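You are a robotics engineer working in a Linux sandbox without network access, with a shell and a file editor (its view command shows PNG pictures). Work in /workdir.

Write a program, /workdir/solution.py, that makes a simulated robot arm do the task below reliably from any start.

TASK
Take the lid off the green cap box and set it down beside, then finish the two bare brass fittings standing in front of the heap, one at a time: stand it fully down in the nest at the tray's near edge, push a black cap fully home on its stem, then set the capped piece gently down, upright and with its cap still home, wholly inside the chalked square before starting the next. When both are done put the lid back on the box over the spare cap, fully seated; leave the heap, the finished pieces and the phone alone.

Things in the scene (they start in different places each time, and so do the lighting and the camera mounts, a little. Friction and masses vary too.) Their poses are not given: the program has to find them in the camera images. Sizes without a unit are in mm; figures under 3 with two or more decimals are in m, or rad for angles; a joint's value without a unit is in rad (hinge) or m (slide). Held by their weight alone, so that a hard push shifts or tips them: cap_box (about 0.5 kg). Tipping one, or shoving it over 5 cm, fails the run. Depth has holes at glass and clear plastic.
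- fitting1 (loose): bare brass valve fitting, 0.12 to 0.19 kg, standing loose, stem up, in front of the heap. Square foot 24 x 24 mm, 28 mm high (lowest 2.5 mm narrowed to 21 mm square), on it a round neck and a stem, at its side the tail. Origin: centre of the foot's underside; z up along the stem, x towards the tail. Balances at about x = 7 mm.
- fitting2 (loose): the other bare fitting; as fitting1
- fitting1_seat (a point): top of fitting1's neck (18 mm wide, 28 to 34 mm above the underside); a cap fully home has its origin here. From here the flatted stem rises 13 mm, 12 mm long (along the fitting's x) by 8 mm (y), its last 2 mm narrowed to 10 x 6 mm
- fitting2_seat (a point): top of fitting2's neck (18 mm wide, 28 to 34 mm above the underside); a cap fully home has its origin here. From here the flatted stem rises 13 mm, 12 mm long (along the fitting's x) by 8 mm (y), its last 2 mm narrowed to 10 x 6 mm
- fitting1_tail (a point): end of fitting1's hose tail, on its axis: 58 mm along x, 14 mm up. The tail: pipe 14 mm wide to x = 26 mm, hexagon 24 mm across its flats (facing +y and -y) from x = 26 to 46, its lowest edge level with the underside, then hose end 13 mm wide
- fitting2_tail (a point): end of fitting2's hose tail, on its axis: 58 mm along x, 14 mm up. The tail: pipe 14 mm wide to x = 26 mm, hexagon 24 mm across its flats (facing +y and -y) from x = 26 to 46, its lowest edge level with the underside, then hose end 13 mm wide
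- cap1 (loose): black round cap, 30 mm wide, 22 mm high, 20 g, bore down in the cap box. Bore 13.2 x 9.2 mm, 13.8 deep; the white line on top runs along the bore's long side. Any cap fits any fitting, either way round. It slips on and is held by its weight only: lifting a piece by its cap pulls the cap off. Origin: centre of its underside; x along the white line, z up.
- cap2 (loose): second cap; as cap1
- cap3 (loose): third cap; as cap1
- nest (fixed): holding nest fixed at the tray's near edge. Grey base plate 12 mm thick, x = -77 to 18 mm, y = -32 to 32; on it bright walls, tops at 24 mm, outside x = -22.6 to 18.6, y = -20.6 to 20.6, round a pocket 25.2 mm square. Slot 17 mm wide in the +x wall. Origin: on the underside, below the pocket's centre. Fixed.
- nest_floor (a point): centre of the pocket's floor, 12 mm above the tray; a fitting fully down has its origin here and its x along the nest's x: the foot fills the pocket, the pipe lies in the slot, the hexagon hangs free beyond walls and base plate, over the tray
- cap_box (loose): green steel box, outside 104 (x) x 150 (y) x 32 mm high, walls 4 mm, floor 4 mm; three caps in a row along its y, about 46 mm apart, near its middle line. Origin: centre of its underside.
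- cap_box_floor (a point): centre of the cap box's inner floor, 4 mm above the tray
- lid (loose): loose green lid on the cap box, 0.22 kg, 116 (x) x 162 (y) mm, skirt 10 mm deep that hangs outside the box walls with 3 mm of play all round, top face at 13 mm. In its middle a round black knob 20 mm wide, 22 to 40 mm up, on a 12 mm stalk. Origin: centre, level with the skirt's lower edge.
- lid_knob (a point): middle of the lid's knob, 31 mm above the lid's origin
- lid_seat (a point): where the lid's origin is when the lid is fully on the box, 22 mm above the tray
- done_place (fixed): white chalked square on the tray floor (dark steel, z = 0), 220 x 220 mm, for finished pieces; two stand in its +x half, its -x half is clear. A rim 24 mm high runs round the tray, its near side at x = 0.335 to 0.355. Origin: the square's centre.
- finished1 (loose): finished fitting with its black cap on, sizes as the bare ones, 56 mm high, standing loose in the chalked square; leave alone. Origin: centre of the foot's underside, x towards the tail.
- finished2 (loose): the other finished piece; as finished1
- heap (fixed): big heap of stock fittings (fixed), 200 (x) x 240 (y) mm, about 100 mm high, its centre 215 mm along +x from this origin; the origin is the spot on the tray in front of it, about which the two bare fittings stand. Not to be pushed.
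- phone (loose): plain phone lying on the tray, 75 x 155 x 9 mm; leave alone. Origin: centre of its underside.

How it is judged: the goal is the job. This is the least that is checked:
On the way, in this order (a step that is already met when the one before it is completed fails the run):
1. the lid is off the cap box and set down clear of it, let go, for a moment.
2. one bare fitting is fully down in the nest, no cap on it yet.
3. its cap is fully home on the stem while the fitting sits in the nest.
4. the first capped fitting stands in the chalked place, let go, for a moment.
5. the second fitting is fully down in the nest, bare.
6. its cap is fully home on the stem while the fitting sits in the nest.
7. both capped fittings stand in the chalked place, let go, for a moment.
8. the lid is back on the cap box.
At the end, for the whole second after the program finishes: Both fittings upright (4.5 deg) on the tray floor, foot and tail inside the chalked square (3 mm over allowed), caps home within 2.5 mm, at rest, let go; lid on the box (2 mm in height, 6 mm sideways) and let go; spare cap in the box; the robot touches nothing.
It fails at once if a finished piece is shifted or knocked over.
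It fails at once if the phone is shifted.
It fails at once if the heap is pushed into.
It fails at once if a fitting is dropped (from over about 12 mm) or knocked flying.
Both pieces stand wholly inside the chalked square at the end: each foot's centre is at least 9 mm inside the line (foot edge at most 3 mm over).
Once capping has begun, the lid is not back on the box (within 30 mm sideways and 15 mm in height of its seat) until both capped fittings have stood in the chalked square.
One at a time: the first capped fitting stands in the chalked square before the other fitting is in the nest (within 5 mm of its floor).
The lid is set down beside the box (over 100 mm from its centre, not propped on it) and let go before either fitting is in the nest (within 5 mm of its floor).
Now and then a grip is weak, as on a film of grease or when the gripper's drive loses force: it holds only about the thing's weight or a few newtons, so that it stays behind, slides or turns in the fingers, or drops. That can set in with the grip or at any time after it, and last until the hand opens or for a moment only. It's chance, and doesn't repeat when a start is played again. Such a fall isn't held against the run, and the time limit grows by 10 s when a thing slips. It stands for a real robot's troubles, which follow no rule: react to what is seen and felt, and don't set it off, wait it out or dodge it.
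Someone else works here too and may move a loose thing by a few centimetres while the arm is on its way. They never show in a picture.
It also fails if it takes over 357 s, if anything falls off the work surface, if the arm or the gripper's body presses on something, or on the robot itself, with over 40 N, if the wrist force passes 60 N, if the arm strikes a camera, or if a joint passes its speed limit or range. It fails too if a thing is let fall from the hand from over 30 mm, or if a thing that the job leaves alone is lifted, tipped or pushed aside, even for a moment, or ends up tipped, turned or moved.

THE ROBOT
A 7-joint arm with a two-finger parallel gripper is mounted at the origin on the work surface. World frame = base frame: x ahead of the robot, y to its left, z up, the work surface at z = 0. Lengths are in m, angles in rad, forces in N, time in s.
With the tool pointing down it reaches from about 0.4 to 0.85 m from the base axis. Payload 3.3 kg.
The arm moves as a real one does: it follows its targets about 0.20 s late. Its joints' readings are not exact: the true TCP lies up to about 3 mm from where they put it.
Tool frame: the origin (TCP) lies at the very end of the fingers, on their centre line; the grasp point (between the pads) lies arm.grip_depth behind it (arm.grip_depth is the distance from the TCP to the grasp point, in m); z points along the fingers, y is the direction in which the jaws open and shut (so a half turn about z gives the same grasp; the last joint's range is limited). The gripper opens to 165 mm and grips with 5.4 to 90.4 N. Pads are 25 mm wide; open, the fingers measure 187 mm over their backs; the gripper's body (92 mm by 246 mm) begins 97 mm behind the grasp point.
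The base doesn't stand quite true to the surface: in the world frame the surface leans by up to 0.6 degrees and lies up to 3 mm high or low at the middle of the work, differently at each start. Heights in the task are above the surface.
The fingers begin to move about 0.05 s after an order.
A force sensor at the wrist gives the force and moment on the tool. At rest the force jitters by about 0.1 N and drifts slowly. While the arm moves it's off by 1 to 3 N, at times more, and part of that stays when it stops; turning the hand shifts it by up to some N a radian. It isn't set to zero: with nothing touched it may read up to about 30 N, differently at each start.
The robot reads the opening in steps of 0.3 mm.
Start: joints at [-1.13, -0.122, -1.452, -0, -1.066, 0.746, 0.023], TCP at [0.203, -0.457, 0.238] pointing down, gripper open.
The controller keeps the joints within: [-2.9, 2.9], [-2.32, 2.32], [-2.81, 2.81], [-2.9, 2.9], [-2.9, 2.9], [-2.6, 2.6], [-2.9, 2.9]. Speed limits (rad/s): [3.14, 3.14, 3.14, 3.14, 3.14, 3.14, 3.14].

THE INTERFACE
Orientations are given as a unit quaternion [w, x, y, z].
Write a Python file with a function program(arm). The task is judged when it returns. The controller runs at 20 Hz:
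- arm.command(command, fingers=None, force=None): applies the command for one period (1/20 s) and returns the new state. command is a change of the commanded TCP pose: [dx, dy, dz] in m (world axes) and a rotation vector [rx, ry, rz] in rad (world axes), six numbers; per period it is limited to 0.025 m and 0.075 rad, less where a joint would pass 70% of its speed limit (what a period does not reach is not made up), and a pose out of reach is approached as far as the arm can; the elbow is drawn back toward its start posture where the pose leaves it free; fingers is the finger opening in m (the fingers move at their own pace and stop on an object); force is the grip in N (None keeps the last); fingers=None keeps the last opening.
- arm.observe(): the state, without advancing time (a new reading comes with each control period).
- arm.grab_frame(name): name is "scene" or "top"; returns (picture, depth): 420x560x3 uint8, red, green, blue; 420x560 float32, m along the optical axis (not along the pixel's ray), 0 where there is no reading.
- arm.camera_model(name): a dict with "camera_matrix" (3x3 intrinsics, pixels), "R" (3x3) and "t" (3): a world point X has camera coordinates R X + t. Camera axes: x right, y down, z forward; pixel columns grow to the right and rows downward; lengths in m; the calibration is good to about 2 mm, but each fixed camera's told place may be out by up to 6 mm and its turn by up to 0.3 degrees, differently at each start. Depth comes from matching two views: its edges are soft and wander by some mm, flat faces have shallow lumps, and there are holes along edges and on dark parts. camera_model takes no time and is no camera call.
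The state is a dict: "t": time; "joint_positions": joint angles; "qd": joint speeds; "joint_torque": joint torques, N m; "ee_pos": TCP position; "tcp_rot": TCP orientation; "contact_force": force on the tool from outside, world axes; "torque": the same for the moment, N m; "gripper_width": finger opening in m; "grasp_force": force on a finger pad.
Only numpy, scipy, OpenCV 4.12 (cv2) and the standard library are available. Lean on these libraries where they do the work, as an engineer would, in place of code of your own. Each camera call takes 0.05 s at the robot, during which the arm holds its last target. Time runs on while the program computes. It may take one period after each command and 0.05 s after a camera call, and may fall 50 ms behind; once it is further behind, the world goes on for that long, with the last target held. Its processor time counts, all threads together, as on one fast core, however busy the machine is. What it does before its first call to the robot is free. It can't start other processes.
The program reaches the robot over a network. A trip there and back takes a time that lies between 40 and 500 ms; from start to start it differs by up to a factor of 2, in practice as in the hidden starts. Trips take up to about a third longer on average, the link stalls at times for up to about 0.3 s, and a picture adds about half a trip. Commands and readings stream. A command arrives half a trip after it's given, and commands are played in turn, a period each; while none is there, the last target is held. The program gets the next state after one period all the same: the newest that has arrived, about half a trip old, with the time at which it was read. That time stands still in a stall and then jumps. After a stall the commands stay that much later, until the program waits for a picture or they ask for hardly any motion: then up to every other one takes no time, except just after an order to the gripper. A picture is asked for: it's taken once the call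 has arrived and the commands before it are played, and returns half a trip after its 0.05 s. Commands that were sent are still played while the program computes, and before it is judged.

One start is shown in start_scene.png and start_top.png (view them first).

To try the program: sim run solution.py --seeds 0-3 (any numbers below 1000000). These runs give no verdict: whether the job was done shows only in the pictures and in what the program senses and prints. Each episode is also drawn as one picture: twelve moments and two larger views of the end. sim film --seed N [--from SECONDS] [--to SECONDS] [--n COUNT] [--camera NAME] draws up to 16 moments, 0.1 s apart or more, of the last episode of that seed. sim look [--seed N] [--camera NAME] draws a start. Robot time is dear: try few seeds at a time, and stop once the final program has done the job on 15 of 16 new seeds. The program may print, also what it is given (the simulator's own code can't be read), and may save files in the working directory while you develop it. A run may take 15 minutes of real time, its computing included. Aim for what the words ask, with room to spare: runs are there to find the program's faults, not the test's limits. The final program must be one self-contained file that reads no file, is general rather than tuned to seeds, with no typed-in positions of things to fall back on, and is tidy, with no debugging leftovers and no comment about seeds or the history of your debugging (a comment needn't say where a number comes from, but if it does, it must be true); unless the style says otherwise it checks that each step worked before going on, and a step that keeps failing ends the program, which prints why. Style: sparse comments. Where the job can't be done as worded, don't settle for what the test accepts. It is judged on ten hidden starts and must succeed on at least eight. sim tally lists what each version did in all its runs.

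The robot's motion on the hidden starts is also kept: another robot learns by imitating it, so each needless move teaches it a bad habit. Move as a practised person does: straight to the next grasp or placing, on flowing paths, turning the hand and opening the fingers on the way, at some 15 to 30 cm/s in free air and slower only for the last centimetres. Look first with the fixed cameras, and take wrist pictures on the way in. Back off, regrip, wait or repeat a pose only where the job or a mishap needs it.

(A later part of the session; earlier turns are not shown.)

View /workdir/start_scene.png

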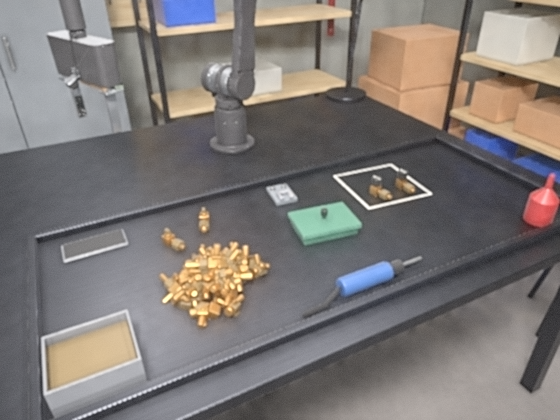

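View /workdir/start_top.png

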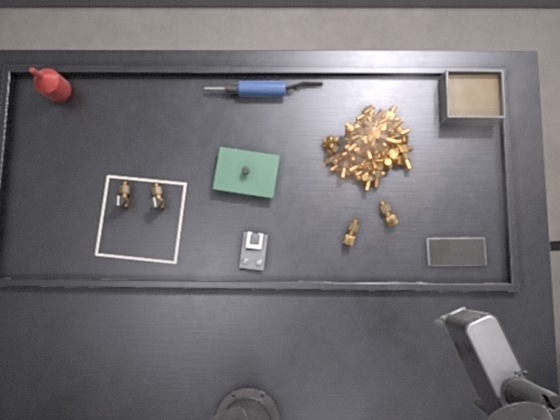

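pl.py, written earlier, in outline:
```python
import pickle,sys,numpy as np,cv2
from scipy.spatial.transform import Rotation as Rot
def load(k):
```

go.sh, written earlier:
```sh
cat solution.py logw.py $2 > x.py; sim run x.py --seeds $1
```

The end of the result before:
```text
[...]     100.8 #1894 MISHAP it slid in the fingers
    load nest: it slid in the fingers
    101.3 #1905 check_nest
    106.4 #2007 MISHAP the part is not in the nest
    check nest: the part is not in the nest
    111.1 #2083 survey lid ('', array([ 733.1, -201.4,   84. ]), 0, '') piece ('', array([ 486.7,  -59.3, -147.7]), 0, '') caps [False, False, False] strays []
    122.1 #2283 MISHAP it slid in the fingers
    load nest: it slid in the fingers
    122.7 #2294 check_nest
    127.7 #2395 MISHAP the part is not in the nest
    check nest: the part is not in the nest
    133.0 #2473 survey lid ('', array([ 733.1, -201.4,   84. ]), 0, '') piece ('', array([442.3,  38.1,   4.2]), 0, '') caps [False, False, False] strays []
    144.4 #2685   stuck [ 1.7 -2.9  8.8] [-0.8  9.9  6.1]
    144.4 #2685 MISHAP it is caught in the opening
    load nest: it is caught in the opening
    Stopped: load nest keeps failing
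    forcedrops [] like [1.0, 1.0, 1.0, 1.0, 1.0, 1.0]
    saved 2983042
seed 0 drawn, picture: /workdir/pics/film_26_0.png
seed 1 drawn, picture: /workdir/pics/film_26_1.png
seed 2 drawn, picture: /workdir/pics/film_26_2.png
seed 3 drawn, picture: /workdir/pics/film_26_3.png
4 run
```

```bash
cd /workdir; cat > ins.py <<'E'
from pl import *
o=load(sys.argv[1]); a,b=int(sys.argv[2]),int(sys.argv[3]); L=float(sys.argv[4]) if len(sys.argv)>4 else .261
ref=[s for i,s in o['extra']['ins'] if i<=a+20][-1]
off=np.median((o['p']-o['cmd'])[np.r_[False,np.linalg.norm(o['p'][1:]-o['p'][:-1],axis=1)<2e-5]&(o['gf']==0)],0)
from scipy.ndimage import uniform_filter1d as U
F=o['F']-np.median(o['F'][a+6:a+14],0); M=o['M']-np.median(o['M'][a+6:a+14],0); f=U(F,5,0); m=U(M,5,0)
c=np.c_[-m[:,1]-L*f[:,0],m[:,0]-L*f[:,1]]/np.maximum(f[:,2:],1)*1e3*(f[:,2:]>3)
d=(o['p']-ref)*1e3; cm=(o['cmd']+off-ref)*1e3
plot([('z cmd,meas',np.clip(np.c_[cm[:,2],d[:,2]],-8,22)),('x cmd,meas',np.clip(np.c_[cm[:,0],d[:,0]],-12,12)),('y cmd,meas',np.clip(np.c_[cm[:,1],d[:,1]],-12,12)),('F',F),('cop',np.clip(c,-25,25)),('Mz*100,gf,w',np.c_[M[:,2]*100,o['gf'],o['w']*1e3])],a,b,o['marks'],fn=sys.argv[5] if len(sys.argv)>5 else 'v.png',Hh=190)
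E
python3 ins.py 2983042 310 860; python3 ins.py 2926943 300 980 .261 v2.png; python3 ins.py 2926943 1169 1610 .251 v3.png
```

View /workdir/v.png

View /workdir/v2.png

View /workdir/v3.png

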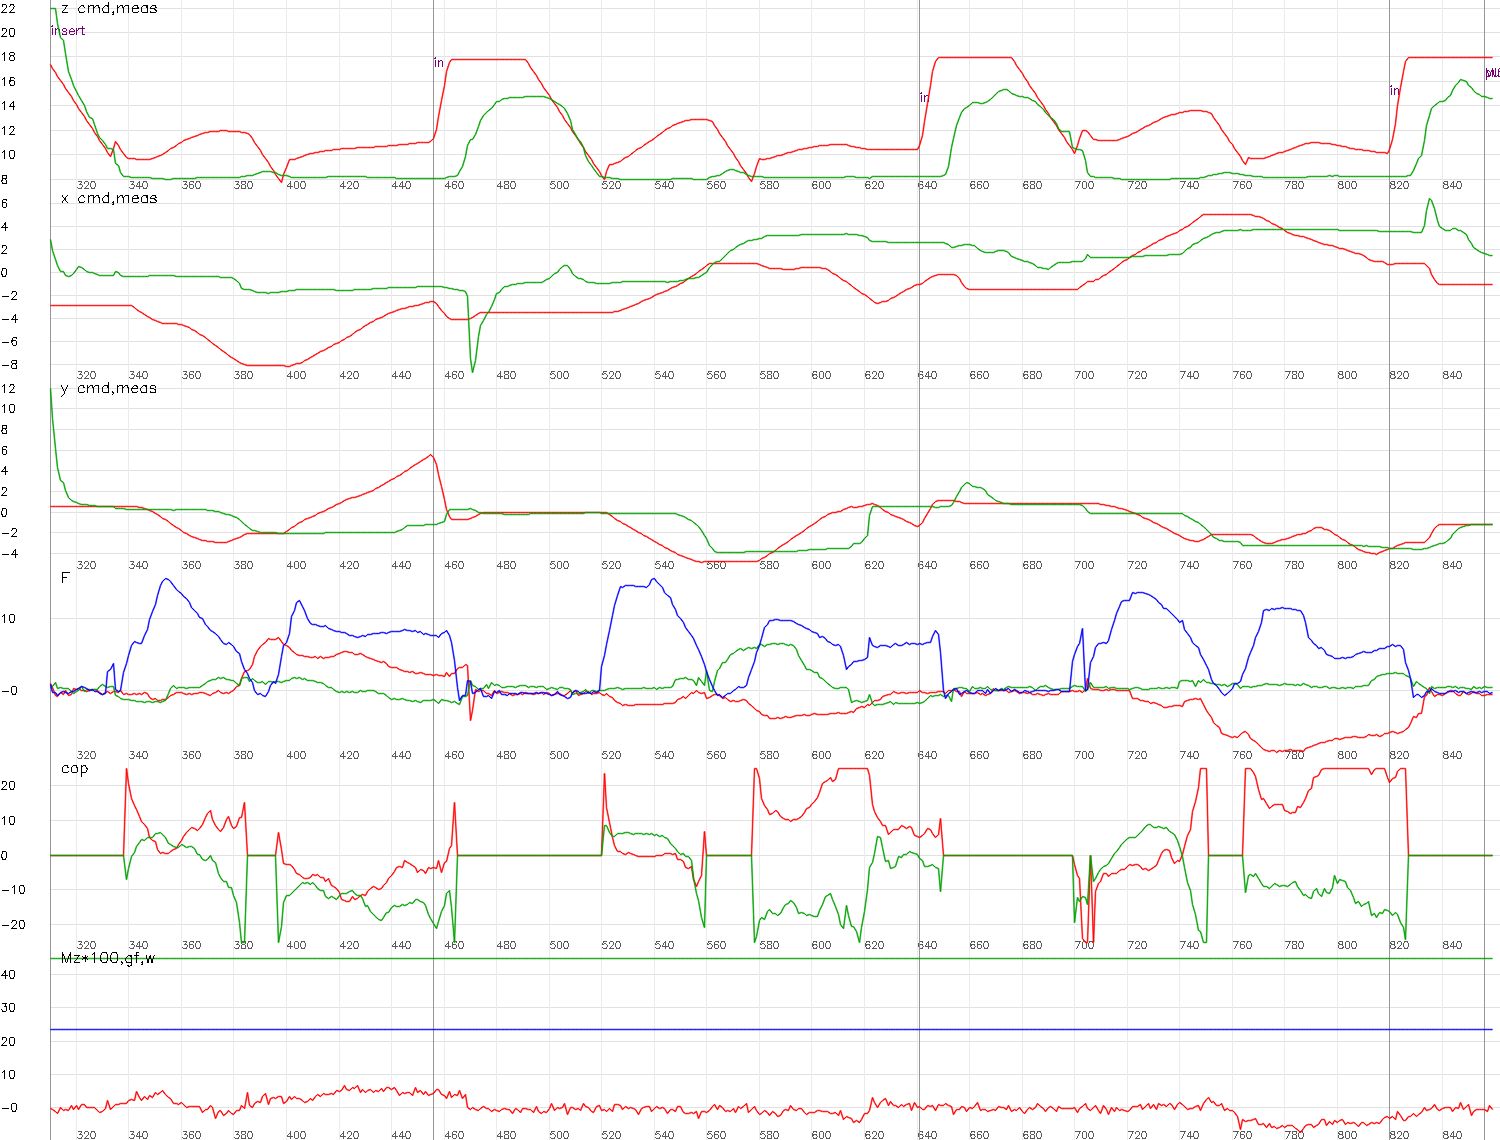

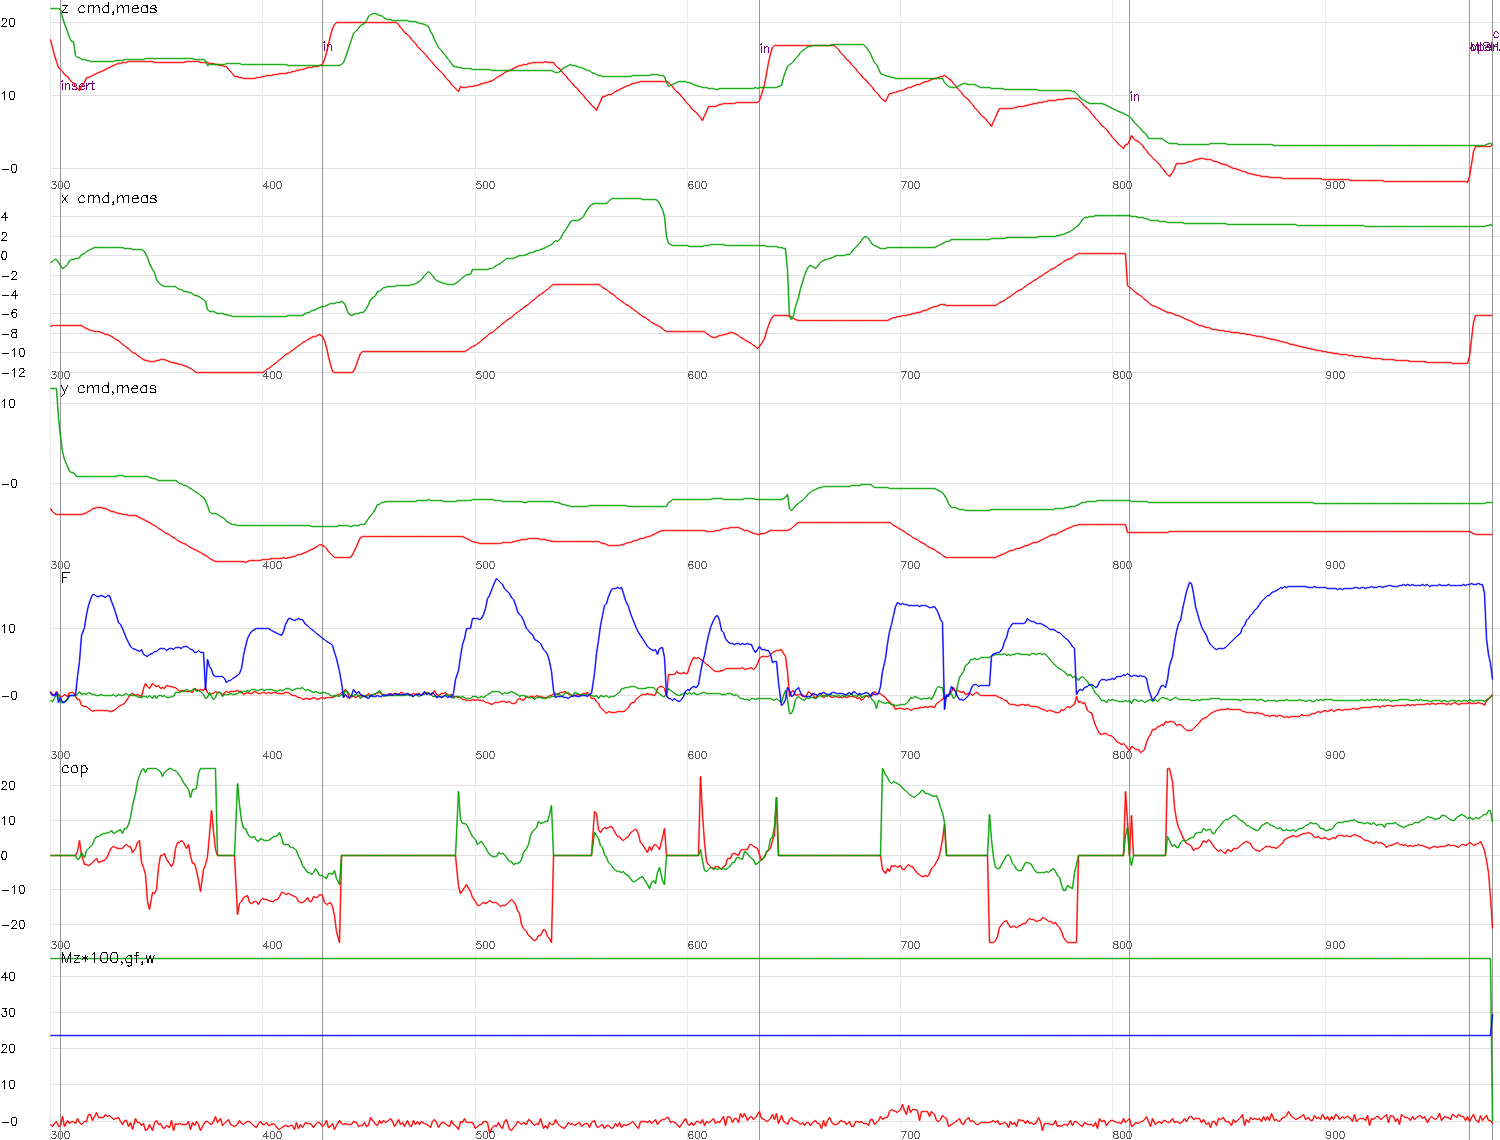

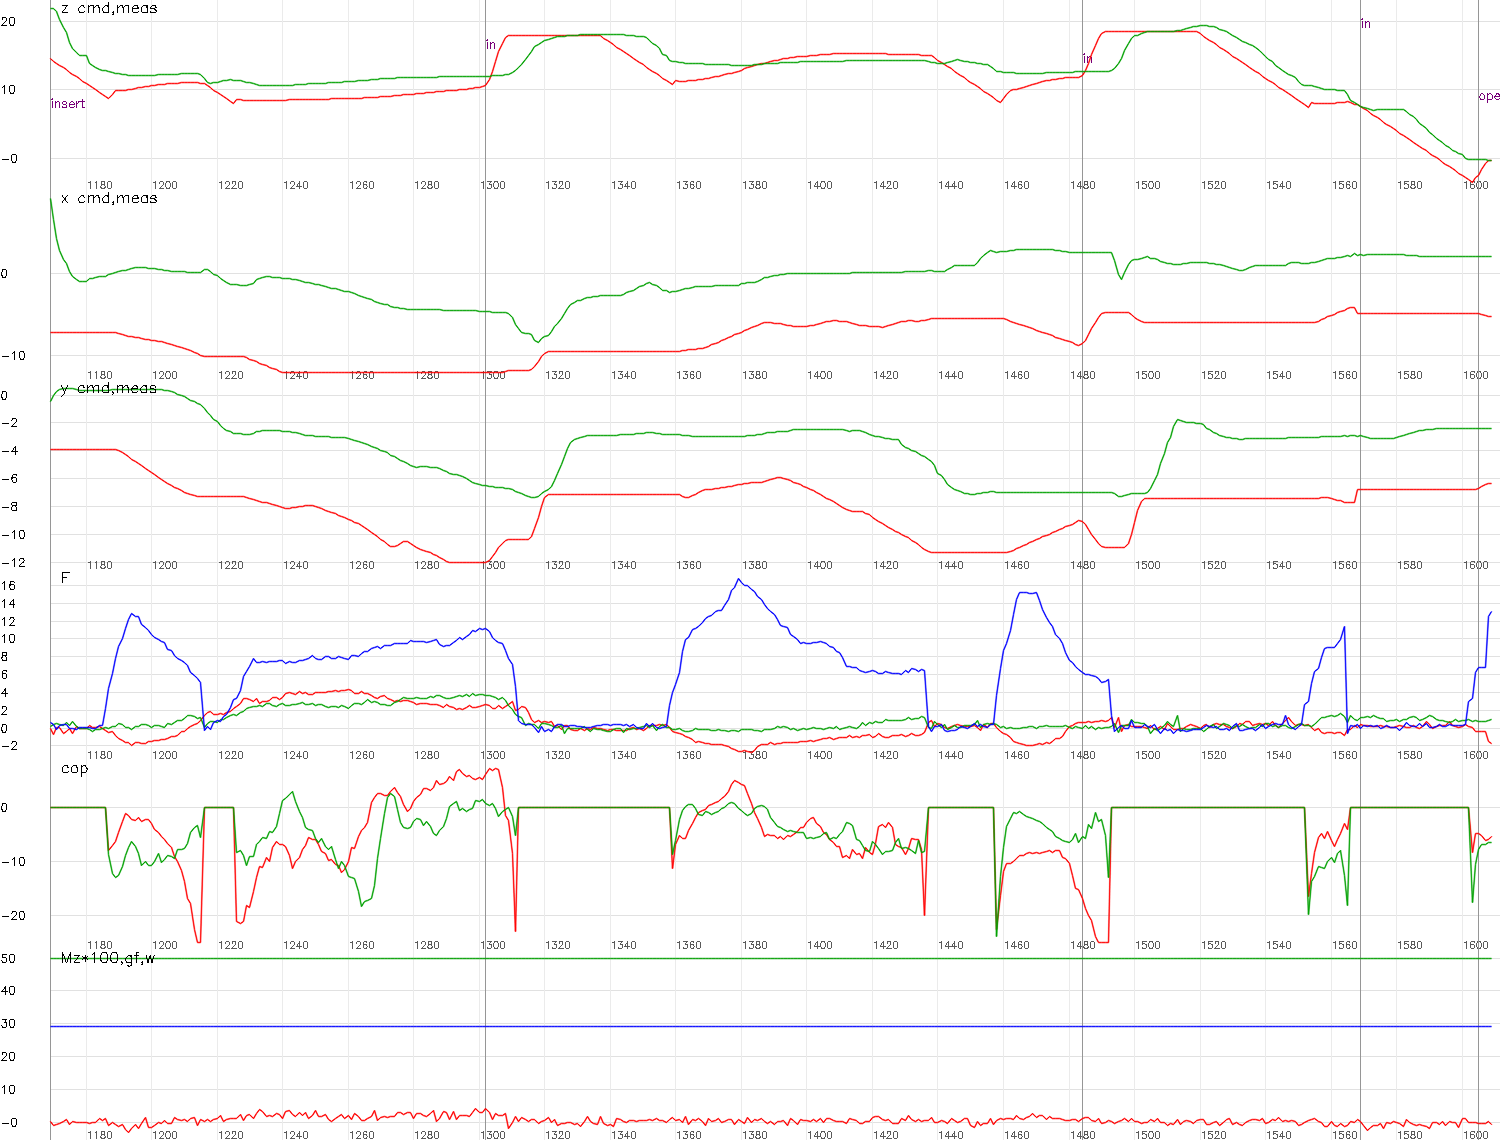

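```bash
cd /workdir; cat > e5.py <<'E'
PAT={'a':(1.2,1.5,1.3),'b':(2.0,2.0,1.5),'c':(0.8,2.0,1.0)}
def _find(s,seat,mating,pat='a'):
    f,r0,grow=PAT[pat]; n=0; lev=None; pk=0; tot=0
    while (z:=s.tcp[2]-seat[2])>mating.depth-4.5*MM:
        if z>mating.depth+.5*MM and lev is None: s.follow_zero()
        side=np.zeros(2)
        if lev is None and s.force(2)[2]>2.5: lev=z; centre=s.p[:2].copy(); n=0; REC.lev.append(round(z*1e3,1))
        if lev is not None:
            if z<lev-1.3*MM:
                lev=None; s.step(level(s.tcp-s.p,0)); continue
            n+=1; tot+=1; t=n*DT; r=(r0*min(t/.3,1)+grow*t)*MM; a=2*np.pi*f*t
            side=(centre+r*np.array([np.cos(a),np.sin(a)])-s.p[:2])/DT
            pk=max(pk,np.linalg.norm(s.force(1)[:2]))
            if r>9*MM: REC.res=(tot*DT,pk); return False
        s.creep(7.0,side)
    if tot: s.step(level(s.tcp-s.p,0))
    REC.res=(tot*DT,pk); return True
def _insert(s,seat,mating):
    REC.extra.setdefault('ins',[]).append((len(REC.log),seat.copy())); REC.lev=[]
    s.tare(); ok=_find(s,seat,mating); print('first',ok,REC.res,REC.lev)
    home=s.press_home(seat,mating); print('home',(home-seat)*1e3)
    if mating is LID_ON_BOX: return home
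    k=0
    for d,a in ((1.6,30),(1.8,200),(3,110),(3,300)):
      for pat in PAT:
        k+=1; off=np.r_[rot2(np.radians(a+k*7))[:,0]*d*MM,0]
        s.nudge(level(home,s.p[2])-s.p,.2); s.move([home+UP*.03],slow_start=.012,guard=40); s.move([home+off+UP*(mating.depth+3*MM)],slow_end=.015,end_speed=s.CREEP)
        i=len(REC.log); REC.extra['ins'].append((i,home.copy())); REC.marks.append((i,pat)); REC.lev=[]; s.tare(); ok=_find(s,home,mating,pat)
        print(i,pat,off[:2]*1e3,ok,'t %.1f pk %.1f'%REC.res,REC.lev,(s.tcp-home)*1e3)
        if not ok: s.nudge(s.tcp-s.p+8*MM*UP,.4); s.wait(.4)
        else: s.wait(.3)
    s.move([home+UP*.025],slow_start=.012,guard=40); s.move([home+UP*(mating.depth+3*MM)],slow_end=.015,end_speed=s.CREEP); s.tare(); _find(s,home,mating)
    return s.press_home(home,mating)
Hand.insert=_insert
def _run(s):
    s.lay_lid_aside(); s.load_nest(); s.put_cap()
Job.run=_run
E
sh go.sh 3 e5.py
```

```text
seed 3: ran (24.22 s, 0.38 s of it while the program computed)
  peaks (forces smoothed over 0.04 s; joint_speed as a share of its limit): {'wrist_N': 13.55, 'joint_speed': 0.47}
  printed:
     13.5 #232 learn [0, 1] [3.8 2.2] 
    first True (0.8500000000000001, np.float64(2.5529003987702468)) [np.float64(10.4), np.float64(8.2)]
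     21.8 #396 MISHAP it went in stiffly or slid in the fingers
    Stopped: it went in stiffly or slid in the fingers
    forcedrops [352] like [1.0, 1.0]
    saved 3200642
seed 3 drawn, picture: /workdir/pics/film_27_3.png
1 run
```

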